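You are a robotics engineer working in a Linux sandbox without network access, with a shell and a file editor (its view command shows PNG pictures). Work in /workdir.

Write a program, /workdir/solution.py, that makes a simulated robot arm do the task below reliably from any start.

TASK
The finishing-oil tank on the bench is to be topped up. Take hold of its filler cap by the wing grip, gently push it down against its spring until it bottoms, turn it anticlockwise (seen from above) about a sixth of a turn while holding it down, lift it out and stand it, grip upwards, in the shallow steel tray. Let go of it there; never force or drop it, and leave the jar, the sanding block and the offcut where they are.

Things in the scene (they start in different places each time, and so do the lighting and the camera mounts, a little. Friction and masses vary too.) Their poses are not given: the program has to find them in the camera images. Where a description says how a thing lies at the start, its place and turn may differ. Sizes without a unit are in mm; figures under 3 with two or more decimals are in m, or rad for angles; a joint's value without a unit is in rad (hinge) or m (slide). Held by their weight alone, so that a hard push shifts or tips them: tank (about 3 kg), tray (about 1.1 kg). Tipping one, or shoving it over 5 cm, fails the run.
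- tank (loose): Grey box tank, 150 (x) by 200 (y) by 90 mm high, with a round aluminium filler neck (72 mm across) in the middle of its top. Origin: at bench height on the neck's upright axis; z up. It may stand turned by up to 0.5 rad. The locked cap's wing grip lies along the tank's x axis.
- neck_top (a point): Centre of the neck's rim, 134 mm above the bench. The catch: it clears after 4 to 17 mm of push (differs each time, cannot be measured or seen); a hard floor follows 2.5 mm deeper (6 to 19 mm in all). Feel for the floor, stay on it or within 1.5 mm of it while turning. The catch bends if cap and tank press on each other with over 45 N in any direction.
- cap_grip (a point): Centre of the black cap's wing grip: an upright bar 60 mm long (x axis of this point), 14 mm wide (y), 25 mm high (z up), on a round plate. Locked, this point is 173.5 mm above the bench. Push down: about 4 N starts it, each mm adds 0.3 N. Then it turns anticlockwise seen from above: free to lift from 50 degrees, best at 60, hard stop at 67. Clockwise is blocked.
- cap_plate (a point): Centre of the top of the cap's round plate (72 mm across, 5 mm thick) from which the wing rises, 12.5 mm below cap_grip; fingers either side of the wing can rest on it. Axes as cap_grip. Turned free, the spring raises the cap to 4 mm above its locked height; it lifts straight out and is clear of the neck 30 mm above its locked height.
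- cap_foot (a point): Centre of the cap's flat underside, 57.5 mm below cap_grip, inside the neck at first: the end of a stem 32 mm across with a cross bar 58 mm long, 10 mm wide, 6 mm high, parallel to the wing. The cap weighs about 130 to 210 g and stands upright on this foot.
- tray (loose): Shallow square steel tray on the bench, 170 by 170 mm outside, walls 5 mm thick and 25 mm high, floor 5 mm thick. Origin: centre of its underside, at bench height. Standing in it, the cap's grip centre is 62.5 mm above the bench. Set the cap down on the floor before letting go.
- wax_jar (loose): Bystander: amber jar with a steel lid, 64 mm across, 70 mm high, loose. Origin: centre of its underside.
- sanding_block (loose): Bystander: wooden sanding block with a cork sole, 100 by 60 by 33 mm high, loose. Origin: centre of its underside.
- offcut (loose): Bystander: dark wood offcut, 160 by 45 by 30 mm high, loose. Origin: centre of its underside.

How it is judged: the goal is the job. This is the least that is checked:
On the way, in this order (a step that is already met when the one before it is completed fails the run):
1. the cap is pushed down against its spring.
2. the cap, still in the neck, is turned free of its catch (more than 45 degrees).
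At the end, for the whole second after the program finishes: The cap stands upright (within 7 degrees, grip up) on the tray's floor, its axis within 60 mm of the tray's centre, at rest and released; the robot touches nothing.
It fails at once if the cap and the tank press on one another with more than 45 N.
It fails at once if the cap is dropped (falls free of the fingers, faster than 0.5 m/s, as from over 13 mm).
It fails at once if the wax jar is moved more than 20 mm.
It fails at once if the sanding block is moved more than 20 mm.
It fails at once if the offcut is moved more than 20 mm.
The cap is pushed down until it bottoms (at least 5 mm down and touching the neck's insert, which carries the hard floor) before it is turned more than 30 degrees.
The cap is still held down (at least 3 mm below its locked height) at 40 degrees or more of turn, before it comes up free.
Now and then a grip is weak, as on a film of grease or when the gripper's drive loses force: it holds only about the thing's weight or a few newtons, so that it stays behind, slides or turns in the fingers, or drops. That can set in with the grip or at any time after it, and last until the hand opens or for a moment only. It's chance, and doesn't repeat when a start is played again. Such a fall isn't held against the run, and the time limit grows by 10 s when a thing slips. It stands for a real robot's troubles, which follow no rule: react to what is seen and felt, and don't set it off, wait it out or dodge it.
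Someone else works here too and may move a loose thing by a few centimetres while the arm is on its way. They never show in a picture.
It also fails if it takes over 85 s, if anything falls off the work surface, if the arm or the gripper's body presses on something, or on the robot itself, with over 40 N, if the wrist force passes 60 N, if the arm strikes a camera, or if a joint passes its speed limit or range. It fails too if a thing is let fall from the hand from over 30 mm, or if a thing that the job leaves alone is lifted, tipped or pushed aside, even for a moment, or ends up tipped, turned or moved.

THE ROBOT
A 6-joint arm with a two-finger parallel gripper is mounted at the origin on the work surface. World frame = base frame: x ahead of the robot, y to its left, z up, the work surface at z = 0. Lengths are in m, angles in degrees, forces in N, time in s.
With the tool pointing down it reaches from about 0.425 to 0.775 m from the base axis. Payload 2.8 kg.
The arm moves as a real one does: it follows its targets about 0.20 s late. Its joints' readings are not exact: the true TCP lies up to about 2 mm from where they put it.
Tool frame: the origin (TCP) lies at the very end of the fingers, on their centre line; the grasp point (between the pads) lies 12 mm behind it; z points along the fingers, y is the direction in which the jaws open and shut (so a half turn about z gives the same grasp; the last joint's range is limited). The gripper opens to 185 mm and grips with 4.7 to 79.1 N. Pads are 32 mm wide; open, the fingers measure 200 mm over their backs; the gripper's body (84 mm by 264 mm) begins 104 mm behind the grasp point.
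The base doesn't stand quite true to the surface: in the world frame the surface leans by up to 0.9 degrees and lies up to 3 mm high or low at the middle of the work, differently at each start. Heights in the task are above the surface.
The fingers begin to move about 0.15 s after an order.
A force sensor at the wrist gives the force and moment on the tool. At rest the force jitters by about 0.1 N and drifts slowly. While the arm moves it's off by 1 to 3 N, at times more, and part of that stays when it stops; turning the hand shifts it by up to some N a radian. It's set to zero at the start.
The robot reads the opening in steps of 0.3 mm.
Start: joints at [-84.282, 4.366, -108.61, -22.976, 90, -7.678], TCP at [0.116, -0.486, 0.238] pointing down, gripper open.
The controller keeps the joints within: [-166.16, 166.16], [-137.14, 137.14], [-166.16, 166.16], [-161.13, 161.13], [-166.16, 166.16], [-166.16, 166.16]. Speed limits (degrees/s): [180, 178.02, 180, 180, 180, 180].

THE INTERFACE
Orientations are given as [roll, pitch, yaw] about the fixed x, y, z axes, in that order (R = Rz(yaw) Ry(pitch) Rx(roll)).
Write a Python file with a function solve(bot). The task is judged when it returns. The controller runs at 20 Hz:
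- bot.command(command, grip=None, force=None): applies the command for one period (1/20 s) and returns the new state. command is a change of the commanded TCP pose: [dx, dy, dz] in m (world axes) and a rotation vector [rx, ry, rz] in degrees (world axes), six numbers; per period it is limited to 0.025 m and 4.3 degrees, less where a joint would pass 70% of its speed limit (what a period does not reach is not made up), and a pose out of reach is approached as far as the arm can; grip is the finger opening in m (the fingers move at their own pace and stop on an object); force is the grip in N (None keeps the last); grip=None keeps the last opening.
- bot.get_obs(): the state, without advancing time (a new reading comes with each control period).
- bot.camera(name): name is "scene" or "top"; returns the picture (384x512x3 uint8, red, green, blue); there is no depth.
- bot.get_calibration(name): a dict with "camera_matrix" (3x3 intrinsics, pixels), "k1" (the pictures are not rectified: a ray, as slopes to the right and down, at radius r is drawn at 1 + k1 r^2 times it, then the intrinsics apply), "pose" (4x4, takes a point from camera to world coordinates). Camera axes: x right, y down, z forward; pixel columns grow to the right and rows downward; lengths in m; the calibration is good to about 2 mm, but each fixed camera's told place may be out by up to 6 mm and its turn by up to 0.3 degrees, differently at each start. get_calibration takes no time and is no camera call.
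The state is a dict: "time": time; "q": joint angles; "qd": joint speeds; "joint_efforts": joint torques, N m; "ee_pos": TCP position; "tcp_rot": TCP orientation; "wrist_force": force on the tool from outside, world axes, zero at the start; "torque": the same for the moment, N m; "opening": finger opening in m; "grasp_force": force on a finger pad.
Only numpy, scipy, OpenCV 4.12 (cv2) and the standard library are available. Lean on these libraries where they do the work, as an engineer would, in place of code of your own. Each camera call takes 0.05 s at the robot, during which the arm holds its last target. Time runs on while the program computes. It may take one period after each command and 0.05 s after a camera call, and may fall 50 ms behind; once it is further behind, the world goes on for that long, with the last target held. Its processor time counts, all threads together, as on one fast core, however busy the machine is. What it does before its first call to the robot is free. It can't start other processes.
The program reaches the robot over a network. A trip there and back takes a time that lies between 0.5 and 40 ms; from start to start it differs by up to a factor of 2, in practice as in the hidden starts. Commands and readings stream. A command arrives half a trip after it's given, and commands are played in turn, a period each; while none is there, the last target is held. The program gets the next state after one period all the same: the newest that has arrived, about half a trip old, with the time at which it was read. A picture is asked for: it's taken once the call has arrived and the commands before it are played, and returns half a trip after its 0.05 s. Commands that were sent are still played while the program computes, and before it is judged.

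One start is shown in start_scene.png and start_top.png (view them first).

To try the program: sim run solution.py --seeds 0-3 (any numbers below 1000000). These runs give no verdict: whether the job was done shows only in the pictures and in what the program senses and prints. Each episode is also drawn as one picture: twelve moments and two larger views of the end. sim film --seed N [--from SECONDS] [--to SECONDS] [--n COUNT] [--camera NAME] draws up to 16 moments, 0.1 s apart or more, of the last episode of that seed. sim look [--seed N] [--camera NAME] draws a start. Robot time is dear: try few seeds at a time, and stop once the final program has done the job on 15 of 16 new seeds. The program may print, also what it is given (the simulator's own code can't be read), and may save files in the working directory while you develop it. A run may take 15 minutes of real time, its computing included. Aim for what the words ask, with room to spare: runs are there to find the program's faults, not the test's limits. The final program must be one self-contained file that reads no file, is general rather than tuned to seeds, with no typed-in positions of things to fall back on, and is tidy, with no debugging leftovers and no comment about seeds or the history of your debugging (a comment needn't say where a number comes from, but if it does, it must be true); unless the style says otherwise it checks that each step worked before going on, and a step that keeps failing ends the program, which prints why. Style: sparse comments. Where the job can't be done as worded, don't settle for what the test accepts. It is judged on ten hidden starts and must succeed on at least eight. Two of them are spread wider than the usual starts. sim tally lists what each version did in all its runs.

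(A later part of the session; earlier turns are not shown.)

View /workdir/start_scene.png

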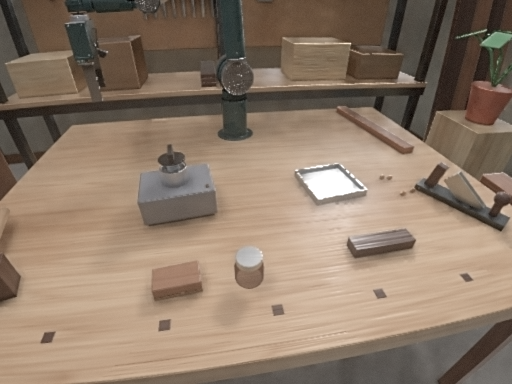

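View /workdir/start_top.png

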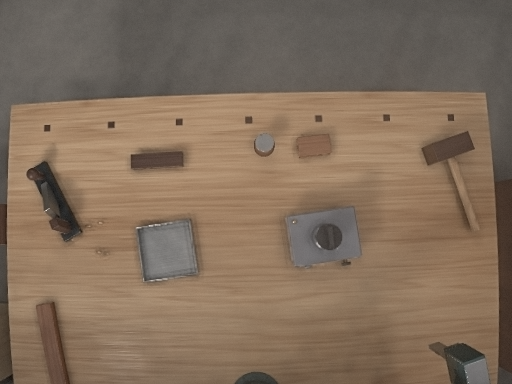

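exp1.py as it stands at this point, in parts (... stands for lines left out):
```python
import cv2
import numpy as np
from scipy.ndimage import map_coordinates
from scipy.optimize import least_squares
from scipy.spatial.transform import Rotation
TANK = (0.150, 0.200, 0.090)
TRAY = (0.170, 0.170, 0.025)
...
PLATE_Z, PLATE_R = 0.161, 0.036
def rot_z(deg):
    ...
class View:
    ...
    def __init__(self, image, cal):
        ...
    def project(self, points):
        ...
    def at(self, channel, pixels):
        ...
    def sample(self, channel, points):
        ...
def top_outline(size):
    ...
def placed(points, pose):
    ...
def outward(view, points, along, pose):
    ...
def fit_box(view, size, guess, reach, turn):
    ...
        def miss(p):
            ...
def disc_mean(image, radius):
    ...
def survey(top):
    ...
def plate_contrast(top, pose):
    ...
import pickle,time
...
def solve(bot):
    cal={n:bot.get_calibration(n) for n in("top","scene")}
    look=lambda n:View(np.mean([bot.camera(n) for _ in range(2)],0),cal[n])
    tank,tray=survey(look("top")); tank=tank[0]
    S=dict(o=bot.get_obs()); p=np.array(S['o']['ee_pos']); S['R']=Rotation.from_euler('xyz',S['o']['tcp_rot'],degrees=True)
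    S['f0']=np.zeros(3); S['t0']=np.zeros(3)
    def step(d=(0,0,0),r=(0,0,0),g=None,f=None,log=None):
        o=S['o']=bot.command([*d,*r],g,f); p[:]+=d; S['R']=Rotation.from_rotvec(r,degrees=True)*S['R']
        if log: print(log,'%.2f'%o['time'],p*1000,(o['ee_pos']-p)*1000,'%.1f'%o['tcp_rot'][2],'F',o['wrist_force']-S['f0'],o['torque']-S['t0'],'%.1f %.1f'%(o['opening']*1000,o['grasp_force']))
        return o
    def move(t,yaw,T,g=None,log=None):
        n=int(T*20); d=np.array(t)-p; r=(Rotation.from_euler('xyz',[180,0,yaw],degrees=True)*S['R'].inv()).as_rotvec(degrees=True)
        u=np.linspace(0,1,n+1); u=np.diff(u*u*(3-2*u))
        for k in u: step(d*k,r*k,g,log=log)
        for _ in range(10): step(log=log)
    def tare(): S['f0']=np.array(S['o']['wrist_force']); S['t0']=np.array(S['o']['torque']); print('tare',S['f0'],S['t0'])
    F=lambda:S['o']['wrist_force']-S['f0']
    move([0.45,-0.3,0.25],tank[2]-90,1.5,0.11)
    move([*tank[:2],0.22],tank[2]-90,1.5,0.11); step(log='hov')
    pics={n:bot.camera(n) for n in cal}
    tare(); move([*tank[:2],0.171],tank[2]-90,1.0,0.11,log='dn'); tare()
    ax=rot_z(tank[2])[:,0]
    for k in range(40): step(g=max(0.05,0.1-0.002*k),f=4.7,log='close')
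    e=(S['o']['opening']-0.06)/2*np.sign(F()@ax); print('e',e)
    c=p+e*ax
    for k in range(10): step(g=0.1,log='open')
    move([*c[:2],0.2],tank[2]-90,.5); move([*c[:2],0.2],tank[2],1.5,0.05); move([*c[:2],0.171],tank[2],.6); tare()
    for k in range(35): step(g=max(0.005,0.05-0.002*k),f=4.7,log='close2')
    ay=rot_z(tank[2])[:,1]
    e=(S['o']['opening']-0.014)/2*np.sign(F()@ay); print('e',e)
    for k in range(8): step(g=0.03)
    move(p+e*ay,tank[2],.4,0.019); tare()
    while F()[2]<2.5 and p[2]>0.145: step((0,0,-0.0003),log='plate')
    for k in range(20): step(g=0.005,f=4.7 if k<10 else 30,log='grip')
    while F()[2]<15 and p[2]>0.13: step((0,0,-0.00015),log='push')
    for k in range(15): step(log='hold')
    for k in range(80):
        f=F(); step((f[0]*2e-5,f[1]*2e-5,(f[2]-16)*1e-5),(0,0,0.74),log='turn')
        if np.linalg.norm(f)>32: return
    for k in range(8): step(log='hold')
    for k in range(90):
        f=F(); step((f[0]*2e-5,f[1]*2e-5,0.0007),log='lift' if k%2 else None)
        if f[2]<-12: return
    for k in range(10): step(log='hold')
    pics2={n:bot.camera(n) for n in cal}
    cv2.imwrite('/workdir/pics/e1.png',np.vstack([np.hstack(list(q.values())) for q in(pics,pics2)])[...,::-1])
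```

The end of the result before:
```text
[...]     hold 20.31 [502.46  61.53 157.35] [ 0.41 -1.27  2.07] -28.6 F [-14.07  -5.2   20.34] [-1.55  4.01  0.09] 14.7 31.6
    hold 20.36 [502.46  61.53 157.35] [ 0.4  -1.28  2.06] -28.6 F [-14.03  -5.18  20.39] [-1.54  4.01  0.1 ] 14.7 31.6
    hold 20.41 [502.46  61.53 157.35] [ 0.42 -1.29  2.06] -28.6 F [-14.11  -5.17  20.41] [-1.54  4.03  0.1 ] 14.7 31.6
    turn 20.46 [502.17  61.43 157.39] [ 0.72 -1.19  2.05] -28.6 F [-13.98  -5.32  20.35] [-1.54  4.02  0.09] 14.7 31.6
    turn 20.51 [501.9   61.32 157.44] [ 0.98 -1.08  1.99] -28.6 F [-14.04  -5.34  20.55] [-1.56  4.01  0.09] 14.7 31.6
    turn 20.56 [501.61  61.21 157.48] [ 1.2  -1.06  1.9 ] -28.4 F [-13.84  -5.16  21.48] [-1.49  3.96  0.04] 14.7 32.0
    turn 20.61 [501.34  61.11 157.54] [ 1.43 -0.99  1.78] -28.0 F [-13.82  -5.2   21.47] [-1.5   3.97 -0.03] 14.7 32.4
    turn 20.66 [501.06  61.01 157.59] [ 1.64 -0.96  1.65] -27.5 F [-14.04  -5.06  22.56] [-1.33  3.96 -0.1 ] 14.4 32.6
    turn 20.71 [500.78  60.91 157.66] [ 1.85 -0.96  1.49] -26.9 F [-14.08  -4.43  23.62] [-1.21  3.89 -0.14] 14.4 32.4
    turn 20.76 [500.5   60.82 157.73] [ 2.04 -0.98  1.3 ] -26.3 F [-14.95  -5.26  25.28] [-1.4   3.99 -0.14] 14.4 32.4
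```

```bash
cd /workdir; python3 - <<'E'
s=open('exp1.py').read()
a=s.index("    move([0.45,-0.3");b=s.index("    while F()[2]<2.5")
s=s[:a]+'''    y0=tank[2]
    move([0.45,-0.3,0.25],-40,1.5,0.11)
    move([*tank[:2],0.22],y0+60,2,0.11)
    move([*tank[:2],0.118],y0+60,1.5,0.11)
    c=tank[:2].copy()
    for yaw in (y0+60,y0):
        ay=rot_z(yaw)[:2,1]; vals=[]
        for off in (0.008,-0.008):
            move([*(c+off*ay),0.118],yaw,1.3 if off>0 else 0.5,0.115); tare()
            for k in range(26): step(g=max(0.06,0.115-0.003*k),f=4.7,log='close' if k%2 and k>8 else None)
            sg=np.sign(F()[:2]@ay); vals.append((S['o']['ee_pos'][:2]-c)@ay+sg*(S['o']['opening']-0.072)/2)
            for k in range(8): step(g=0.115)
        print('vals',np.array(vals)*1000); c=c+np.mean(vals)*ay
        move([*c,0.118],yaw,.4)
    move([*c,0.172],y0,.8)
    move(p+np.append(c-S['o']['ee_pos'][:2],0),y0,.2,0.03); tare()
    for k in range(25): step(g=max(0.005,0.03-0.001*k),f=4.7,log='close2')
    for k in range(8): step(g=0.02)
    pics={n:bot.camera(n) for n in cal}
'''+s[b:]
s=s.replace("step((0,0,-0.0003),log='plate')","step((0,0,-0.0003),log='plate' if p[2]<.166 else None)").replace("for k in range(20): step(g=0.005,f=4.7 if k<10 else 30,log='grip')","for k in range(12): step(g=0.005,f=4.7 if k<6 else 30,log='grip')").replace("range(15)","range(6)").replace("log='turn'","log='turn' if k%2 else None")
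open('exp2.py','w').write(s)
E
sim run exp2.py --seeds 0 > e1.txt; cut -c5-150 e1.txt
```

```text
 0: ran (40.38 s, 0.05 s of it while the program computed)
aks (forces smoothed over 0.04 s; joint_speed as a share of its limit): {'wrist_N': 27.35, 'joint_speed': 0.38}
inted:
tare [-6.26 -6.06  0.13] [-0.18  0.21  0.07]
close 8.97 [498.37  68.75 118.  ] [ 0.06 -0.4   0.81] 32.3 F [ 0.04 -0.13 -0.11] [ 0.   -0.   -0.01] 99.2 0.0
close 9.07 [498.37  68.75 118.  ] [ 0.04 -0.4   0.79] 32.3 F [ 0.01  0.02 -0.04] [0.   0.   0.01] 93.0 0.0
close 9.18 [498.37  68.75 118.  ] [ 0.21 -0.8   0.88] 32.3 F [ 9.4  -7.8  -6.63] [-1.3  -2.06  0.28] 87.4 4.9
close 9.28 [498.37  68.75 118.  ] [ 0.28 -1.03  0.94] 32.3 F [ 7.33 -6.39 -6.58] [-1.23 -1.65  0.19] 86.7 4.7
close 9.38 [498.37  68.75 118.  ] [ 0.26 -0.99  0.93] 32.3 F [ 7.91 -5.98 -7.29] [-1.12 -1.75  0.21] 86.7 4.7
close 9.47 [498.37  68.75 118.  ] [ 0.28 -1.04  0.93] 32.3 F [ 7.76 -6.22 -7.08] [-1.17 -1.72  0.2 ] 86.7 4.7
close 9.57 [498.37  68.75 118.  ] [ 0.27 -1.03  0.93] 32.3 F [ 7.71 -6.24 -7.21] [-1.16 -1.71  0.21] 86.7 4.7
close 9.68 [498.37  68.75 118.  ] [ 0.27 -1.04  0.93] 32.3 F [ 7.62 -6.33 -7.18] [-1.14 -1.72  0.21] 86.7 4.7
close 9.78 [498.37  68.75 118.  ] [ 0.27 -1.03  0.92] 32.3 F [ 7.6  -6.32 -7.06] [-1.18 -1.72  0.21] 86.7 4.7
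tare [-6.55 -5.99 -0.21] [-0.19  0.21  0.07]
close 11.68 [506.91  55.22 118.  ] [ 0.02 -0.5   0.78] 32.3 F [ 0.03 -0.12  0.08] [0.02 0.01 0.01] 99.2 0.0
close 11.78 [506.91  55.22 118.  ] [ 0.05 -0.49  0.81] 32.3 F [0.22 0.11 0.13] [ 0.   -0.01  0.01] 93.0 0.0
close 11.88 [506.91  55.22 118.  ] [ 0.04 -0.51  0.78] 32.3 F [0.07 0.   0.07] [-0.    0.01  0.  ] 87.0 0.0
close 11.97 [506.91  55.22 118.  ] [-0.4   0.76  0.47] 32.3 F [-9.85  4.86  8.12] [1.45 2.65 0.2 ] 82.7 4.8
close 12.07 [506.91  55.22 118.  ] [-0.4   0.77  0.48] 32.3 F [-9.84  4.73  8.44] [1.4  2.64 0.21] 82.7 4.7
close 12.18 [506.91  55.22 118.  ] [-0.41  0.79  0.47] 32.3 F [-9.88  4.58  8.49] [1.39 2.65 0.21] 82.7 4.7
close 12.28 [506.91  55.22 118.  ] [-0.4   0.76  0.48] 32.3 F [-9.86  4.56  8.44] [1.39 2.65 0.23] 82.7 4.7
close 12.38 [506.91  55.22 118.  ] [-0.4   0.75  0.47] 32.3 F [-9.91  4.77  8.33] [1.4  2.66 0.22] 82.7 4.7
close 12.47 [506.91  55.22 118.  ] [-0.41  0.75  0.47] 32.3 F [-9.97  4.74  8.62] [1.4  2.65 0.22] 82.7 4.7
vals [-0.38 -1.8 ]
tare [-4.48 -1.22  0.15] [-0.01  0.16  0.03]
close 16.07 [506.95  68.14 118.  ] [ 0.04 -0.52  0.81] -27.7 F [ 0.09  0.24 -0.07] [-0.   -0.02  0.  ] 99.2 0.0
close 16.18 [506.95  68.14 118.  ] [-0.42 -1.84  0.47] -27.8 F [-10.53  -5.37   8.52] [-1.63  2.69 -0.29] 94.5 4.8
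close 16.27 [506.95  68.14 118.  ] [-0.4  -1.84  0.5 ] -27.8 F [-10.34  -4.8    8.51] [-1.5   2.69 -0.3 ] 94.5 4.7
close 16.38 [506.95  68.14 118.  ] [-0.42 -1.85  0.47] -27.8 F [-10.4   -4.87   8.33] [-1.5   2.68 -0.29] 94.5 4.7
close 16.48 [506.95  68.14 118.  ] [-0.42 -1.85  0.47] -27.8 F [-10.37  -4.65   8.41] [-1.49  2.68 -0.3 ] 94.5 4.7
close 16.57 [506.95  68.14 118.  ] [-0.43 -1.84  0.48] -27.8 F [-10.35  -4.76   8.42] [-1.51  2.69 -0.31] 94.5 4.7
close 16.68 [506.95  68.14 118.  ] [-0.43 -1.86  0.47] -27.8 F [-10.29  -4.8    8.5 ] [-1.5   2.68 -0.3 ] 94.5 4.7
close 16.77 [506.95  68.14 118.  ] [-0.42 -1.85  0.49] -27.8 F [-10.3   -4.79   8.51] [-1.49  2.68 -0.3 ] 94.5 4.7
close 16.88 [506.95  68.14 118.  ] [-0.42 -1.87  0.49] -27.8 F [-10.29  -4.7    8.42] [-1.5   2.67 -0.3 ] 94.5 4.7
tare [-4.34 -0.88  0.02] [-0.    0.14  0.03]
close 18.77 [499.5   53.98 118.  ] [ 0.03 -0.48  0.78] -27.7 F [ 0.02 -0.08  0.  ] [-0.01 -0.01  0.  ] 99.2 0.0
close 18.88 [499.5   53.98 118.  ] [ 0.05 -0.49  0.8 ] -27.7 F [ 0.02 -0.1   0.01] [-0.02  0.   -0.01] 93.0 0.0
close 18.98 [499.5   53.98 118.  ] [ 0.05 -0.52  0.8 ] -27.7 F [-0.05 -0.13  0.01] [-0.01 -0.   -0.01] 87.0 0.0
close 19.07 [499.5   53.98 118.  ] [ 0.02 -0.51  0.79] -27.7 F [ 0.15 -0.21  0.05] [-0.01 -0.01 -0.  ] 81.1 0.0
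close 19.18 [499.5   53.98 118.  ] [0.2  0.11 0.87] -27.7 F [ 8.73  6.1  -6.42] [ 1.07 -2.   -0.21] 75.2 4.1
close 19.27 [499.5   53.98 118.  ] [0.3  0.65 0.94] -27.7 F [ 8.75  5.9  -8.15] [ 1.15 -2.02 -0.22] 74.3 4.7
close 19.38 [499.5   53.98 118.  ] [0.29 0.63 0.95] -27.7 F [ 8.77  6.03 -8.24] [ 1.17 -2.03 -0.21] 73.9 4.7
close 19.48 [499.5   53.98 118.  ] [0.28 0.64 0.93] -27.7 F [ 8.89  6.02 -8.38] [ 1.16 -2.03 -0.21] 73.9 4.7
close 19.57 [499.5   53.98 118.  ] [0.29 0.62 0.94] -27.7 F [ 8.94  6.07 -8.23] [ 1.16 -2.03 -0.21] 73.9 4.7
vals [-5.12 -6.34]
tare [-4.4 -0.8  0. ] [-0.02  0.14  0.02]
close2 22.93 [500.68  56.49 172.  ] [ 0.04 -0.46  0.87] -27.7 F [ 0.22 -0.02  0.05] [0.01 0.   0.02] 30.6 0.0
close2 22.98 [500.68  56.49 172.  ] [ 0.02 -0.44  0.81] -27.7 F [0.21 0.06 0.  ] [-0.01  0.    0.02] 30.3 0.0
close2 23.02 [500.68  56.49 172.  ] [ 0.02 -0.46  0.83] -27.7 F [ 0.19 -0.03  0.01] [0.01 0.   0.01] 30.0 0.0
close2 23.07 [500.68  56.49 172.  ] [ 0.04 -0.47  0.83] -27.7 F [ 0.21 -0.17  0.03] [ 0.   -0.    0.01] 30.0 0.0
close2 23.12 [500.68  56.49 172.  ] [ 0.05 -0.46  0.84] -27.7 F [ 0.02 -0.13  0.1 ] [0.   0.02 0.01] 29.3 0.0
close2 23.18 [500.68  56.49 172.  ] [ 0.03 -0.45  0.85] -27.7 F [ 0.05 -0.09  0.03] [-0.    0.01  0.01] 28.7 0.0
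close2 23.23 [500.68  56.49 172.  ] [ 0.03 -0.44  0.85] -27.7 F [ 0.01  0.07 -0.06] [0.01 0.01 0.  ] 27.8 0.0
close2 23.27 [500.68  56.49 172.  ] [ 0.05 -0.47  0.86] -27.7 F [ 0.11  0.03 -0.14] [0.   0.   0.01] 26.5 0.0
close2 23.32 [500.68  56.49 172.  ] [ 0.04 -0.46  0.85] -27.7 F [-0.02 -0.09 -0.05] [0.01 0.01 0.01] 25.6 0.0
close2 23.38 [500.68  56.49 172.  ] [ 0.05 -0.46  0.86] -27.7 F [ 0.08  0.01 -0.14] [0.01 0.   0.  ] 24.6 0.0
close2 23.43 [500.68  56.49 172.  ] [ 0.04 -0.47  0.84] -27.7 F [ 0.23 -0.12 -0.02] [0.   0.01 0.01] 23.7 0.0
close2 23.48 [500.68  56.49 172.  ] [ 0.05 -0.46  0.86] -27.7 F [ 0.12 -0.2  -0.06] [-0.  0.  0.] 22.8 0.0
close2 23.52 [500.68  56.49 172.  ] [ 0.05 -0.43  0.85] -27.7 F [ 0.05 -0.04  0.05] [-0.    0.01  0.  ] 21.5 0.0
close2 23.57 [500.68  56.49 172.  ] [ 0.05 -0.44  0.86] -27.7 F [ 0.09 -0.04 -0.01] [ 0.   -0.    0.01] 20.6 0.0
close2 23.62 [500.68  56.49 172.  ] [ 0.05 -0.44  0.85] -27.7 F [ 0.14 -0.18 -0.12] [0.   0.01 0.01] 19.7 0.0
close2 23.68 [500.68  56.49 172.  ] [ 0.03 -0.46  0.84] -27.7 F [ 0.04 -0.2   0.06] [0.02 0.   0.01] 18.7 0.0
close2 23.73 [500.68  56.49 172.  ] [ 0.04 -0.46  0.85] -27.7 F [ 0.07 -0.11 -0.04] [0.   0.   0.01] 17.8 0.0
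close2 23.77 [500.68  56.49 172.  ] [ 0.04 -0.44  0.84] -27.7 F [ 0.13 -0.06 -0.  ] [-0.    0.01  0.01] 16.5 0.0
close2 23.82 [500.68  56.49 172.  ] [ 0.04 -0.46  0.84] -27.7 F [ 0.19 -0.03  0.07] [ 0.   -0.    0.01] 15.6 0.0
close2 23.88 [500.68  56.49 172.  ] [ 0.06 -0.47  0.85] -27.7 F [ 0.09 -0.07  0.35] [0.01 0.   0.02] 14.7 0.0
close2 23.93 [500.68  56.49 172.  ] [ 0.06 -0.47  0.88] -27.7 F [0.11 0.24 0.08] [ 0.1  -0.03  0.03] 14.0 4.7
close2 23.98 [500.68  56.49 172.  ] [ 0.04 -0.46  0.84] -27.7 F [0.03 0.09 0.08] [ 0.1  -0.01  0.03] 14.0 4.7
close2 24.02 [500.68  56.49 172.  ] [ 0.04 -0.47  0.84] -27.7 F [0.06 0.26 0.09] [ 0.09 -0.01  0.01] 14.0 4.7
close2 24.07 [500.68  56.49 172.  ] [ 0.06 -0.48  0.86] -27.7 F [ 0.2   0.29 -0.09] [ 0.11 -0.02  0.03] 14.0 4.7
close2 24.12 [500.68  56.49 172.  ] [ 0.05 -0.48  0.84] -27.7 F [ 0.15  0.11 -0.01] [ 0.09 -0.02  0.02] 14.0 4.7
plate 25.75 [500.68  56.49 165.4 ] [ 0.12 -0.49  2.09] -27.7 F [-0.04 -0.13  0.45] [0.01 0.   0.01] 20.0 0.0
plate 25.80 [500.68  56.49 165.1 ] [ 0.1  -0.46  2.06] -27.7 F [-0.18 -0.18  0.15] [-0.   -0.01  0.02] 20.0 0.0
plate 25.85 [500.68  56.49 164.8 ] [ 0.08 -0.49  2.05] -27.7 F [ 0.06 -0.22  0.21] [0.01 0.01 0.01] 20.0 0.0
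plate 25.90 [500.68  56.49 164.5 ] [ 0.07 -0.51  2.01] -27.7 F [ 0.02 -0.01  0.14] [-0. -0.  0.] 20.0 0.0
plate 25.95 [500.68  56.49 164.2 ] [ 0.08 -0.47  2.03] -27.7 F [ 0.13 -0.07  0.31] [0.   0.   0.01] 20.0 0.0
plate 26.00 [500.68  56.49 163.9 ] [ 0.05 -0.49  2.  ] -27.7 F [ 0.06 -0.13  0.27] [0.   0.01 0.01] 20.0 0.0
plate 26.05 [500.68  56.49 163.6 ] [ 0.07 -0.49  1.99] -27.7 F [-0.01 -0.16  0.34] [0.01 0.   0.01] 20.0 0.0
plate 26.10 [500.68  56.49 163.3 ] [ 0.06 -0.49  2.  ] -27.7 F [ 0.09 -0.21  0.48] [ 0.01 -0.    0.01] 20.0 0.0
plate 26.15 [500.68  56.49 163.  ] [ 0.06 -0.48  2.  ] -27.7 F [ 0.14 -0.35  0.1 ] [-0.01  0.   -0.  ] 20.0 0.0
plate 26.20 [500.68  56.49 162.7 ] [ 0.05 -0.48  2.  ] -27.7 F [-0.1  -0.32 -0.05] [-0.02  0.    0.01] 20.0 0.0
plate 26.25 [500.68  56.49 162.4 ] [ 0.19 -0.46  2.13] -27.7 F [-0.65  0.53  2.88] [0.24 0.21 0.02] 20.0 1.4
grip 26.30 [500.68  56.49 162.4 ] [ 0.38 -0.45  2.08] -27.7 F [-0.73  0.75  3.12] [0.28 0.22 0.02] 20.0 1.6
grip 26.35 [500.68  56.49 162.4 ] [ 0.52 -0.47  1.97] -27.7 F [-0.53  0.25  3.88] [0.21 0.18 0.01] 20.0 1.9
grip 26.40 [500.68  56.49 162.4 ] [ 0.49 -0.49  1.75] -27.7 F [-0.62  0.33  3.89] [0.23 0.21 0.  ] 20.0 1.9
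grip 26.45 [500.68  56.49 162.4 ] [ 0.49 -0.46  1.57] -27.7 F [0.14 1.67 4.11] [0.25 0.03 0.02] 16.8 2.4
grip 26.50 [500.68  56.49 162.4 ] [ 0.47 -0.57  1.45] -27.7 F [ 0.13 -0.34  4.18] [ 0.04 -0.05  0.  ] 14.0 6.5
grip 26.55 [500.68  56.49 162.4 ] [ 0.48 -0.59  1.39] -27.7 F [ 0.4  -0.49  3.79] [ 0.06 -0.08 -0.  ] 14.0 6.4
grip 26.60 [500.68  56.49 162.4 ] [ 0.45 -0.61  1.28] -27.7 F [ 0.47 -0.28  3.95] [ 0.02 -0.16  0.01] 14.0 30.4
grip 26.65 [500.68  56.49 162.4 ] [ 0.45 -0.57  1.27] -27.7 F [ 0.85 -0.3   3.91] [ 0.02 -0.21  0.  ] 14.0 30.3
grip 26.70 [500.68  56.49 162.4 ] [ 0.41 -0.58  1.21] -27.7 F [ 1.02 -0.2   3.92] [ 0.03 -0.29 -0.  ] 14.0 30.3
grip 26.75 [500.68  56.49 162.4 ] [ 0.42 -0.58  1.2 ] -27.7 F [ 1.26 -0.3   3.92] [ 0.02 -0.37  0.  ] 14.0 30.2
grip 26.80 [500.68  56.49 162.4 ] [ 0.39 -0.57  1.17] -27.7 F [ 0.89 -0.41  3.94] [ 0.03 -0.28  0.  ] 14.0 30.3
grip 26.85 [500.68  56.49 162.4 ] [ 0.33 -0.57  1.09] -27.7 F [ 0.73 -0.2   4.01] [ 0.03 -0.26  0.01] 14.0 30.3
push 26.90 [500.68  56.49 162.25] [ 0.28 -0.59  1.18] -27.7 F [ 0.88 -0.39  3.99] [ 0.05 -0.28  0.  ] 14.0 30.3
push 26.95 [500.68  56.49 162.1 ] [ 0.24 -0.57  1.29] -27.7 F [ 0.92 -0.34  3.99] [ 0.04 -0.28  0.  ] 14.0 30.3
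push 27.00 [500.68  56.49 161.95] [ 0.19 -0.57  1.35] -27.7 F [ 0.82 -0.14  4.2 ] [ 0.05 -0.29 -0.  ] 14.0 30.3
push 27.05 [500.68  56.49 161.8 ] [ 0.11 -0.56  1.36] -27.7 F [ 0.93 -0.27  4.19] [ 0.06 -0.29  0.01] 14.0 30.3
push 27.10 [500.68  56.49 161.65] [ 0.01 -0.58  1.34] -27.7 F [ 1.07 -0.13  3.85] [ 0.07 -0.27 -0.  ] 14.0 30.3
push 27.15 [500.68  56.49 161.5 ] [ 0.03 -0.58  1.35] -27.7 F [ 0.74 -0.22  4.2 ] [ 0.06 -0.18 -0.  ] 14.0 30.4
push 27.20 [500.68  56.49 161.35] [ 0.   -0.57  1.34] -27.7 F [ 0.66 -0.23  4.3 ] [ 0.05 -0.2   0.  ] 14.0 30.3
push 27.25 [500.68  56.49 161.2 ] [ 0.02 -0.57  1.35] -27.7 F [ 0.89 -0.18  4.14] [ 0.07 -0.21  0.02] 14.0 30.3
push 27.30 [500.68  56.49 161.05] [ 0.03 -0.55  1.38] -27.7 F [ 0.9  -0.09  4.15] [ 0.06 -0.18  0.01] 14.0 30.4
push 27.35 [500.68  56.49 160.9 ] [ 0.04 -0.58  1.4 ] -27.7 F [ 0.78 -0.1   4.22] [ 0.08 -0.17  0.01] 14.0 30.4
push 27.40 [500.68  56.49 160.75] [ 0.02 -0.55  1.39] -27.7 F [ 0.77 -0.09  4.45] [ 0.07 -0.16 -0.01] 14.0 30.4
push 27.45 [500.68  56.49 160.6 ] [ 0.04 -0.57  1.38] -27.7 F [ 0.66 -0.05  4.54] [ 0.07 -0.16  0.01] 14.0 30.4
push 27.50 [500.68  56.49 160.45] [ 0.04 -0.57  1.4 ] -27.7 F [0.67 0.16 4.61] [ 0.08 -0.14  0.01] 14.0 30.4
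push 27.55 [500.68  56.49 160.3 ] [ 0.03 -0.55  1.39] -27.7 F [0.52 0.08 4.57] [ 0.08 -0.13  0.  ] 14.0 30.4
push 27.60 [500.68  56.49 160.15] [ 0.03 -0.54  1.4 ] -27.7 F [0.5  0.03 4.73] [ 0.1  -0.13  0.02] 14.0 30.4
push 27.65 [500.68  56.49 160.  ] [ 0.04 -0.57  1.42] -27.7 F [0.45 0.01 4.69] [ 0.1  -0.12  0.01] 14.0 30.4
push 27.70 [500.68  56.49 159.85] [ 0.04 -0.57  1.4 ] -27.7 F [ 0.45 -0.01  4.66] [ 0.09 -0.1   0.  ] 14.0 30.4
push 27.75 [500.68  56.49 159.7 ] [ 0.04 -0.55  1.41] -27.7 F [ 0.34 -0.    4.8 ] [ 0.1  -0.09  0.01] 14.0 30.5
push 27.80 [500.68  56.49 159.55] [ 0.03 -0.55  1.39] -27.7 F [0.37 0.13 4.85] [ 0.1  -0.08  0.  ] 14.0 30.5
push 27.85 [500.68  56.49 159.4 ] [ 0.03 -0.56  1.39] -27.7 F [0.13 0.09 4.86] [ 0.11 -0.08  0.01] 14.0 30.5
push 27.90 [500.68  56.49 159.25] [ 0.04 -0.56  1.4 ] -27.7 F [ 0.27 -0.02  4.91] [ 0.11 -0.07  0.01] 14.0 30.5
push 27.95 [500.68  56.49 159.1 ] [ 0.05 -0.56  1.41] -27.7 F [ 0.27 -0.05  5.1 ] [ 0.11 -0.07  0.  ] 14.0 30.5
push 28.00 [500.68  56.49 158.95] [ 0.05 -0.59  1.42] -27.7 F [0.2  0.12 5.06] [ 0.13 -0.03  0.01] 14.0 30.5
push 28.05 [500.68  56.49 158.8 ] [ 0.05 -0.58  1.41] -27.7 F [0.12 0.1  5.2 ] [ 0.12 -0.04  0.02] 14.0 30.5
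push 28.10 [500.68  56.49 158.65] [ 0.06 -0.56  1.43] -27.7 F [0.28 0.09 5.19] [ 0.13 -0.05  0.01] 14.0 30.5
push 28.15 [500.68  56.49 158.5 ] [ 0.04 -0.57  1.41] -27.7 F [0.32 0.12 4.88] [ 0.13 -0.04  0.  ] 14.0 30.5
push 28.20 [500.68  56.49 158.35] [ 0.04 -0.56  1.4 ] -27.7 F [0.04 0.16 5.04] [ 0.13 -0.02  0.01] 14.0 30.5
push 28.25 [500.68  56.49 158.2 ] [ 0.07 -0.56  1.43] -27.7 F [0.07 0.09 5.05] [ 0.14 -0.01  0.01] 14.0 30.6
push 28.30 [500.68  56.49 158.05] [ 0.04 -0.57  1.41] -27.7 F [0.04 0.32 5.3 ] [ 0.14 -0.    0.  ] 14.0 30.6
push 28.35 [500.68  56.49 157.9 ] [ 0.06 -0.57  1.44] -27.7 F [0.02 0.13 5.28] [0.15 0.   0.01] 14.0 30.6
push 28.40 [500.68  56.49 157.75] [ 0.06 -0.57  1.44] -27.7 F [0.04 0.19 5.44] [0.15 0.   0.  ] 14.0 30.6
push 28.45 [500.68  56.49 157.6 ] [ 0.07 -0.56  1.46] -27.7 F [-0.08  0.25  5.41] [0.16 0.02 0.01] 14.0 30.6
push 28.50 [500.68  56.49 157.45] [ 0.05 -0.55  1.42] -27.7 F [-0.04  0.05  5.41] [0.16 0.03 0.  ] 14.0 30.6
push 28.55 [500.68  56.49 157.3 ] [ 0.05 -0.54  1.42] -27.7 F [0.07 0.2  5.36] [ 0.16  0.04 -0.  ] 14.0 30.6
push 28.60 [500.68  56.49 157.15] [ 0.08 -0.57  1.45] -27.7 F [0.14 0.26 5.43] [0.16 0.05 0.  ] 14.0 30.6
push 28.65 [500.68  56.49 157.  ] [ 0.05 -0.56  1.42] -27.7 F [0.18 0.13 5.62] [0.18 0.05 0.01] 14.0 30.6
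push 28.70 [500.68  56.49 156.85] [ 0.08 -0.55  1.48] -27.7 F [0.05 0.27 5.68] [0.17 0.06 0.01] 14.0 30.6
push 28.75 [500.68  56.49 156.7 ] [ 0.07 -0.55  1.46] -27.7 F [-0.22  0.28  5.65] [0.18 0.08 0.01] 14.0 30.7
push 28.80 [500.68  56.49 156.55] [ 0.14 -0.56  1.55] -27.7 F [-1.66  0.13  8.64] [0.16 0.57 0.03] 14.0 31.2
push 28.85 [500.68  56.49 156.4 ] [ 0.22 -0.57  1.69] -27.7 F [-1.82  0.08  8.9 ] [0.16 0.62 0.03] 14.0 31.3
push 28.90 [500.68  56.49 156.25] [ 0.29 -0.56  1.81] -27.7 F [-2.11 -0.12  9.83] [0.14 0.69 0.03] 14.0 31.4
push 28.95 [500.68  56.49 156.1 ] [ 0.43 -0.56  1.98] -27.7 F [-2.2   0.   10.57] [0.13 0.75 0.03] 14.0 31.5
push 29.00 [500.68  56.49 155.95] [ 0.53 -0.6   2.11] -27.7 F [-2.23 -0.14 11.47] [0.14 0.82 0.03] 14.0 31.7
push 29.05 [500.68  56.49 155.8 ] [ 0.63 -0.57  2.24] -27.7 F [-2.73 -0.02 12.2 ] [0.15 0.88 0.03] 14.0 31.8
push 29.10 [500.68  56.49 155.65] [ 0.78 -0.57  2.42] -27.7 F [-2.81 -0.14 13.02] [0.16 0.95 0.04] 14.0 32.0
push 29.15 [500.68  56.49 155.5 ] [ 0.9  -0.57  2.57] -27.7 F [-2.87 -0.3  13.74] [0.17 1.02 0.04] 14.0 32.2
push 29.20 [500.68  56.49 155.35] [ 1.01 -0.57  2.71] -27.7 F [-3.16 -0.35 14.66] [0.18 1.09 0.03] 14.0 32.4
push 29.25 [500.68  56.49 155.2 ] [ 1.15 -0.59  2.89] -27.7 F [-3.53 -0.09 15.36] [0.18 1.17 0.04] 14.0 32.5
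hold 29.30 [500.68  56.49 155.2 ] [ 1.25 -0.59  2.87] -27.7 F [-3.53 -0.16 16.11] [0.21 1.23 0.04] 14.0 32.7
hold 29.35 [500.68  56.49 155.2 ] [ 1.37 -0.57  2.87] -27.7 F [-3.62 -0.04 17.2 ] [0.22 1.3  0.04] 14.0 32.9
hold 29.40 [500.68  56.49 155.2 ] [ 1.44 -0.57  2.85] -27.7 F [-3.8  -0.17 17.42] [0.23 1.35 0.04] 14.0 33.0
hold 29.45 [500.68  56.49 155.2 ] [ 1.51 -0.56  2.88] -27.7 F [-3.92 -0.01 17.59] [0.24 1.37 0.04] 14.0 33.1
hold 29.50 [500.68  56.49 155.2 ] [ 1.53 -0.59  2.86] -27.7 F [-3.85  0.12 17.8 ] [0.25 1.39 0.06] 14.0 33.1
hold 29.55 [500.68  56.49 155.2 ] [ 1.54 -0.59  2.84] -27.7 F [-3.92 -0.04 17.71] [0.25 1.4  0.04] 14.0 33.1
turn 29.65 [500.52  56.48 155.24] [ 1.73 -0.58  2.83] -27.7 F [-4.07 -0.06 17.99] [0.25 1.46 0.05] 14.0 33.2
turn 29.75 [500.38  56.49 155.27] [ 1.94 -0.53  2.83] -27.3 F [-0.69  1.33 14.77] [ 0.51  0.45 -0.02] 14.0 32.3
turn 29.85 [500.37  56.54 155.23] [ 1.98 -0.43  2.88] -26.2 F [ 1.31  1.54 12.81] [ 0.57 -0.12 -0.04] 14.0 31.8
turn 29.95 [500.43  56.6  155.16] [ 1.93 -0.42  2.91] -24.9 F [ 1.4   1.66 12.63] [ 0.66 -0.23 -0.04] 14.0 31.7
turn 30.05 [500.48  56.67 155.09] [ 1.88 -0.39  2.99] -23.5 F [ 1.42  1.66 12.69] [ 0.72 -0.21 -0.05] 14.0 31.7
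turn 30.15 [500.53  56.73 155.03] [ 1.85 -0.44  3.06] -22.0 F [ 0.76  1.6  12.92] [ 0.77 -0.18 -0.04] 14.0 31.6
turn 30.25 [500.56  56.79 154.97] [ 1.81 -0.45  3.11] -20.5 F [ 0.74  1.8  12.3 ] [ 0.79 -0.14 -0.03] 14.0 31.6
turn 30.35 [500.59  56.86 154.91] [ 1.89 -0.46  3.14] -19.1 F [ 0.02  1.82 14.75] [ 0.87  0.18 -0.04] 14.0 32.2
turn 30.45 [500.59  56.93 154.89] [ 2.   -0.44  3.17] -17.6 F [-0.08  1.8  15.12] [ 0.92  0.12 -0.05] 14.0 32.1
turn 30.55 [500.59  57.01 154.87] [ 2.1  -0.49  3.23] -16.1 F [-0.01  1.53 15.26] [ 0.95  0.08 -0.05] 14.0 32.1
turn 30.65 [500.6   57.07 154.86] [ 2.11 -0.53  3.22] -14.7 F [-0.08  1.92 15.14] [ 0.98  0.04 -0.05] 14.0 32.0
turn 30.75 [500.59  57.15 154.84] [ 2.17 -0.57  3.25] -13.2 F [-0.48  2.12 15.34] [ 0.99  0.05 -0.05] 14.0 32.0
turn 30.85 [500.58  57.23 154.83] [ 2.2  -0.64  3.24] -11.7 F [-0.13  2.02 15.43] [ 0.97  0.09 -0.04] 14.0 32.0
turn 30.95 [500.57  57.31 154.82] [ 2.24 -0.7   3.27] -10.2 F [-0.71  1.59 15.91] [ 0.98  0.13 -0.04] 14.0 32.0
turn 31.05 [500.54  57.37 154.81] [ 2.24 -0.73  3.26] -8.8 F [-0.75  1.48 15.31] [ 0.95  0.18 -0.05] 14.0 32.0
turn 31.15 [500.51  57.42 154.8 ] [ 2.28 -0.64  3.29] -7.3 F [-0.49  0.76 15.08] [ 0.75  0.08 -0.05] 14.0 31.8
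turn 31.25 [500.49  57.45 154.78] [ 2.29 -0.61  3.3 ] -5.8 F [-0.16  0.95 14.31] [ 0.8   0.05 -0.04] 14.0 31.7
turn 31.35 [500.48  57.49 154.75] [ 2.3  -0.6   3.31] -4.3 F [-0.58  0.73 14.65] [ 0.81  0.07 -0.03] 14.0 31.7
turn 31.45 [500.45  57.52 154.72] [ 2.37 -0.57  3.37] -2.8 F [-1.05  0.61 14.88] [ 0.82  0.13 -0.02] 14.0 31.7
turn 31.55 [500.4   57.55 154.7 ] [ 2.4  -0.57  3.38] -1.3 F [-1.16  0.56 14.84] [ 0.83  0.19 -0.03] 14.0 31.6
turn 31.65 [500.36  57.56 154.68] [ 2.48 -0.55  3.42] 0.1 F [-1.36  0.67 16.59] [ 0.88  0.26 -0.04] 14.0 31.8
turn 31.75 [500.3   57.59 154.7 ] [ 2.5  -0.54  3.36] 1.6 F [-1.83  0.96 17.16] [ 0.92  0.34 -0.04] 14.0 31.9
turn 31.85 [500.23  57.62 154.72] [ 2.56 -0.52  3.33] 3.1 F [-1.97  1.   17.67] [ 0.93  0.4  -0.03] 14.0 31.9
turn 31.95 [500.15  57.65 154.76] [ 2.65 -0.51  3.31] 4.6 F [-2.55  0.27 18.09] [ 0.86  0.46 -0.04] 14.0 32.0
turn 32.05 [500.05  57.66 154.8 ] [ 2.72 -0.48  3.23] 6.1 F [-2.43  0.38 19.06] [ 0.9   0.51 -0.05] 14.0 32.0
turn 32.15 [499.95  57.67 154.86] [ 2.83 -0.44  3.18] 7.5 F [-2.71  0.17 19.97] [ 0.91  0.58 -0.04] 14.0 32.1
turn 32.25 [499.84  57.68 154.94] [ 2.93 -0.41  3.08] 9.0 F [-2.76  0.19 20.33] [ 0.95  0.65 -0.04] 14.0 32.1
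turn 32.35 [499.73  57.68 155.04] [ 3.02 -0.37  2.98] 10.5 F [-3.57  0.06 21.43] [ 0.99  0.77 -0.04] 14.0 32.2
turn 32.45 [499.58  57.69 155.15] [ 3.15 -0.33  2.87] 12.0 F [-3.86  0.06 22.68] [ 0.99  0.87 -0.04] 14.0 32.3
turn 32.55 [499.43  57.7  155.3 ] [ 3.3  -0.32  2.72] 13.5 F [-4.33 -0.08 24.07] [ 1.02  1.02 -0.04] 14.0 32.4
turn 32.65 [499.25  57.69 155.47] [ 3.47 -0.27  2.55] 14.9 F [-4.77 -0.38 25.43] [ 1.04  1.18 -0.04] 14.0 32.4
turn 32.75 [499.05  57.69 155.66] [ 3.64 -0.25  2.33] 16.4 F [-5.32 -0.11 27.23] [ 1.07  1.36 -0.05] 14.0 32.5
turn 32.85 [498.83  57.68 155.88] [ 3.76 -0.18  2.14] 17.9 F [-4.02 -0.34 23.56] [ 1.08  0.84 -0.05] 14.0 31.9
turn 32.95 [498.71  57.67 156.02] [ 3.73 -0.17  2.02] 19.4 F [-0.86 -0.54 19.75] [ 1.    0.02 -0.02] 14.0 31.2
turn 33.05 [498.69  57.64 156.08] [ 3.62 -0.17  1.99] 20.9 F [ 0.03 -1.06 17.9 ] [ 0.82 -0.28 -0.01] 14.0 30.8
turn 33.15 [498.69  57.59 156.12] [ 3.48 -0.11  1.94] 22.4 F [ 0.37 -1.49 16.91] [ 0.72 -0.27 -0.01] 14.0 30.7
turn 33.25 [498.69  57.53 156.14] [ 3.41 -0.05  1.92] 23.9 F [-0.04 -1.81 16.77] [ 0.68 -0.17  0.  ] 14.0 30.7
turn 33.35 [498.68  57.46 156.15] [3.36 0.02 1.88] 25.3 F [-0.28 -2.4  16.82] [ 0.65 -0.09  0.  ] 14.0 30.7
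turn 33.45 [498.66  57.37 156.17] [3.37 0.1  1.9 ] 26.8 F [-1.47 -1.81 16.92] [0.71 0.06 0.01] 14.0 30.7
turn 33.55 [498.59  57.3  156.19] [3.36 0.19 1.85] 28.3 F [-1.91 -2.09 17.12] [0.8  0.21 0.  ] 14.0 30.7
hold 33.60 [498.59  57.3  156.19] [3.32 0.21 1.85] 29.1 F [-1.69 -2.03 17.04] [ 0.83  0.25 -0.  ] 14.0 30.6
hold 33.65 [498.59  57.3  156.19] [3.31 0.19 1.86] 29.8 F [-1.76 -1.8  17.24] [0.88 0.27 0.  ] 14.0 30.6
hold 33.70 [498.59  57.3  156.19] [3.28 0.19 1.84] 30.3 F [-1.97 -1.68 17.29] [0.89 0.28 0.01] 14.0 30.6
hold 33.75 [498.59  57.3  156.19] [3.25 0.22 1.85] 30.6 F [-2.05 -1.89 16.92] [ 0.9   0.29 -0.  ] 14.0 30.6
hold 33.80 [498.59  57.3  156.19] [3.24 0.2  1.86] 30.9 F [-1.97 -1.85 17.25] [0.9  0.31 0.01] 14.0 30.6
hold 33.85 [498.59  57.3  156.19] [3.23 0.21 1.86] 31.0 F [-2.18 -1.96 17.27] [ 0.92  0.32 -0.  ] 14.0 30.6
hold 33.90 [498.59  57.3  156.19] [3.21 0.21 1.83] 31.1 F [-2.19 -1.91 17.32] [ 0.91  0.34 -0.01] 14.0 30.6
hold 33.95 [498.59  57.3  156.19] [3.24 0.21 1.85] 31.2 F [-2.41 -1.86 17.39] [ 0.93  0.34 -0.01] 14.0 30.6
lift 34.05 [498.5   57.22 157.59] [3.3  0.3  0.46] 31.3 F [-2.07 -1.84 16.04] [0.92 0.24 0.  ] 14.0 30.4
lift 34.15 [498.46  57.14 158.99] [ 3.02  0.27 -0.92] 31.3 F [ 0.89 -4.23 12.3 ] [ 0.21 -0.57  0.04] 14.0 30.6
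lift 34.25 [498.49  56.96 160.39] [ 1.94  0.47 -2.33] 31.3 F [ 0.33 -5.42 10.36] [-0.08 -0.56  0.04] 14.0 30.6
lift 34.35 [498.5   56.74 161.79] [ 0.63  0.72 -3.71] 31.3 F [ 1.13 -4.51  8.05] [ 0.11 -0.75  0.05] 14.0 30.5
lift 34.45 [498.58  56.61 163.19] [-0.38  1.13 -4.81] 31.4 F [ 6.45 -1.22  3.68] [ 1.06 -2.48  0.09] 14.0 31.2
lift 34.55 [498.85  56.57 164.59] [-0.77  1.31 -5.12] 31.4 F [ 6.24 -0.71  3.53] [ 1.16 -2.45  0.05] 14.0 31.2
lift 34.65 [499.09  56.54 165.99] [-0.99  1.33 -5.23] 31.4 F [ 6.12 -0.95  3.25] [ 1.11 -2.34  0.04] 14.0 31.1
lift 34.75 [499.33  56.5  167.39] [-1.18  1.37 -5.4 ] 31.4 F [ 5.73 -1.12  2.92] [ 1.04 -2.21  0.04] 14.0 31.0
lift 34.85 [499.55  56.45 168.79] [-1.36  1.39 -5.62] 31.4 F [ 5.14 -1.13  2.41] [ 0.97 -2.06  0.03] 14.0 30.9
lift 34.95 [499.75  56.4  170.19] [-1.51  1.44 -5.83] 31.4 F [ 4.7  -1.71  2.14] [ 0.92 -1.91  0.05] 14.0 30.7
lift 35.05 [499.93  56.33 171.59] [-1.64  1.5  -6.01] 31.4 F [ 4.25 -1.81  1.71] [ 0.86 -1.79  0.04] 14.0 30.6
lift 35.15 [500.1   56.25 172.99] [-1.77  1.58 -6.18] 31.4 F [ 3.97 -2.25  1.47] [ 0.8  -1.69  0.05] 14.0 30.5
lift 35.25 [500.25  56.17 174.39] [-1.89  1.65 -6.37] 31.4 F [ 3.33 -2.32  1.64] [ 0.74 -1.59  0.05] 14.0 30.4
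lift 35.35 [500.4   56.09 175.79] [-2.19  1.82 -6.83] 31.4 F [ 6.37 -0.33 -3.29] [ 1.28 -2.43  0.05] 14.0 30.9
lift 35.45 [500.65  56.07 177.19] [-2.41  1.87 -7.1 ] 31.4 F [ 5.62 -0.73 -3.35] [ 1.18 -2.27  0.04] 14.0 30.8
lift 35.55 [500.86  56.04 178.59] [-2.58  1.89 -7.25] 31.4 F [ 4.96 -1.08 -2.96] [ 1.1  -2.01  0.05] 14.0 30.6
lift 35.65 [501.05  56.   179.99] [-2.71  1.9  -7.41] 31.4 F [ 4.2  -1.22 -3.  ] [ 1.   -1.78  0.05] 14.0 30.4
lift 35.75 [501.21  55.94 181.39] [-2.82  1.96 -7.58] 31.4 F [ 3.36 -1.54 -2.89] [ 0.89 -1.57  0.07] 14.0 30.2
lift 35.85 [501.34  55.88 182.79] [-2.9   2.   -7.72] 31.5 F [ 2.61 -1.89 -2.61] [ 0.76 -1.38  0.05] 14.0 30.1
lift 35.95 [501.44  55.79 184.19] [-2.95  2.08 -7.84] 31.5 F [ 2.29 -2.18 -2.28] [ 0.65 -1.22  0.05] 14.0 30.1
lift 36.05 [501.53  55.7  185.59] [-2.97  2.16 -7.71] 31.5 F [ 1.69 -2.71 -2.39] [ 0.55 -1.    0.06] 14.0 30.2
lift 36.15 [501.55  55.55 186.99] [-2.52  1.8  -6.33] 31.5 F [-2.13 -4.71 -1.59] [-0.08 -0.02  0.06] 14.0 31.0
lift 36.25 [501.46  55.35 188.39] [-1.45  1.07 -4.55] 31.5 F [-2.02 -5.04 -1.54] [-0.15  0.05  0.07] 14.0 31.1
lift 36.35 [501.38  55.15 189.79] [-0.66  0.57 -3.31] 31.5 F [-2.34 -5.59 -1.42] [-0.16  0.06  0.06] 14.0 31.1
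lift 36.45 [501.3   54.94 191.19] [-0.29  0.23 -2.7 ] 31.5 F [-2.08 -5.2  -1.61] [-0.15  0.07  0.06] 14.0 31.1
lift 36.55 [501.22  54.74 192.59] [-0.08  0.04 -2.41] 31.5 F [-1.64 -5.11 -1.44] [-0.15  0.07  0.06] 14.0 31.1
lift 36.65 [501.15  54.54 193.99] [ 0.02 -0.05 -2.2 ] 31.5 F [-2.06 -5.14 -1.77] [-0.15  0.07  0.06] 14.0 31.1
lift 36.75 [501.07  54.33 195.39] [ 0.12 -0.11 -2.11] 31.5 F [-2.16 -5.07 -1.68] [-0.15  0.07  0.05] 14.0 31.1
lift 36.85 [500.99  54.13 196.79] [ 0.15 -0.12 -2.05] 31.5 F [-2.04 -5.09 -1.28] [-0.14  0.07  0.06] 14.0 31.1
lift 36.95 [500.91  53.93 198.19] [ 0.16 -0.1  -2.01] 31.5 F [-1.66 -4.77 -1.39] [-0.15  0.06  0.07] 14.0 31.1
lift 37.05 [500.84  53.73 199.59] [ 0.16 -0.12 -2.02] 31.5 F [-1.79 -5.3  -1.59] [-0.15  0.07  0.06] 14.0 31.1
lift 37.15 [500.77  53.52 200.99] [ 0.17 -0.08 -1.99] 31.5 F [-2.08 -5.13 -1.35] [-0.15  0.07  0.06] 14.0 31.1
lift 37.25 [500.69  53.31 202.39] [ 0.17 -0.09 -1.97] 31.5 F [-1.92 -5.26 -1.47] [-0.15  0.07  0.07] 14.0 31.1
lift 37.35 [500.62  53.1  203.79] [ 0.19 -0.09 -1.97] 31.5 F [-1.94 -5.04 -1.43] [-0.16  0.07  0.05] 14.0 31.1
lift 37.45 [500.54  52.9  205.19] [ 0.19 -0.13 -1.98] 31.5 F [-1.89 -5.11 -1.7 ] [-0.15  0.07  0.05] 14.0 31.1
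lift 37.55 [500.47  52.69 206.59] [ 0.18 -0.11 -1.95] 31.5 F [-1.82 -5.29 -1.81] [-0.15  0.07  0.06] 14.0 31.1
lift 37.65 [500.39  52.48 207.99] [ 0.2  -0.09 -1.97] 31.5 F [-2.12 -5.22 -1.37] [-0.15  0.08  0.06] 14.0 31.1
lift 37.75 [500.31  52.27 209.39] [ 0.2  -0.08 -1.95] 31.5 F [-1.86 -5.25 -1.47] [-0.14  0.07  0.05] 14.0 31.1
lift 37.85 [500.24  52.07 210.79] [ 0.2  -0.09 -1.98] 31.5 F [-2.13 -5.15 -1.33] [-0.14  0.07  0.05] 14.0 31.1
lift 37.95 [500.15  51.86 212.19] [ 0.19 -0.1  -1.97] 31.5 F [-1.7  -4.99 -1.3 ] [-0.16  0.07  0.06] 14.0 31.1
lift 38.05 [500.08  51.66 213.59] [ 0.19 -0.1  -1.95] 31.5 F [-2.08 -5.11 -1.64] [-0.15  0.08  0.06] 14.0 31.1
lift 38.15 [500.    51.46 214.99] [ 0.19 -0.12 -1.97] 31.5 F [-1.99 -5.13 -1.56] [-0.15  0.07  0.06] 14.0 31.1
lift 38.25 [499.93  51.25 216.39] [ 0.21 -0.11 -1.95] 31.5 F [-2.06 -5.28 -1.49] [-0.16  0.08  0.06] 14.0 31.1
lift 38.35 [499.85  51.05 217.79] [ 0.2  -0.1  -1.96] 31.5 F [-1.8  -5.01 -1.33] [-0.15  0.06  0.06] 14.0 31.1
lift 38.45 [499.77  50.84 219.19] [ 0.19 -0.1  -1.96] 31.5 F [-1.87 -5.   -1.56] [-0.15  0.06  0.06] 14.0 31.1
hold 38.50 [499.77  50.84 219.19] [ 0.14 -0.19 -1.27] 31.5 F [-1.93 -5.08 -1.48] [-0.16  0.07  0.07] 14.0 31.1
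hold 38.55 [499.77  50.84 219.19] [ 0.14 -0.28 -0.57] 31.5 F [-2.06 -4.98 -1.39] [-0.16  0.08  0.07] 14.0 31.1
hold 38.60 [499.77  50.84 219.19] [ 0.19 -0.37  0.05] 31.5 F [-2.1  -5.01 -1.61] [-0.16  0.07  0.05] 14.0 31.1
hold 38.65 [499.77  50.84 219.19] [ 0.19 -0.44  0.44] 31.5 F [-1.95 -4.93 -1.62] [-0.15  0.07  0.06] 14.0 31.1
hold 38.70 [499.77  50.84 219.19] [ 0.15 -0.46  0.61] 31.5 F [-1.84 -5.   -1.59] [-0.15  0.07  0.08] 14.0 31.1
hold 38.75 [499.77  50.84 219.19] [ 0.09 -0.46  0.67] 31.5 F [-1.85 -4.85 -1.66] [-0.15  0.08  0.06] 14.0 31.1
hold 38.80 [499.77  50.84 219.19] [ 0.06 -0.48  0.68] 31.5 F [-1.86 -4.96 -1.55] [-0.14  0.07  0.07] 14.0 31.1
hold 38.85 [499.77  50.84 219.19] [ 0.02 -0.5   0.68] 31.5 F [-1.87 -5.03 -1.74] [-0.16  0.06  0.05] 14.0 31.1
hold 38.90 [499.77  50.84 219.19] [-0.01 -0.5   0.68] 31.5 F [-1.88 -5.03 -1.5 ] [-0.15  0.07  0.07] 14.0 31.1
hold 38.95 [499.77  50.84 219.19] [ 0.01 -0.49  0.7 ] 31.5 F [-1.82 -4.91 -1.6 ] [-0.15  0.07  0.06] 14.0 31.1
 0 drawn, picture: /workdir/pics/film_16_0.png
n
```

View /workdir/pics/film_16_0.png

View /workdir/pics/e1.png

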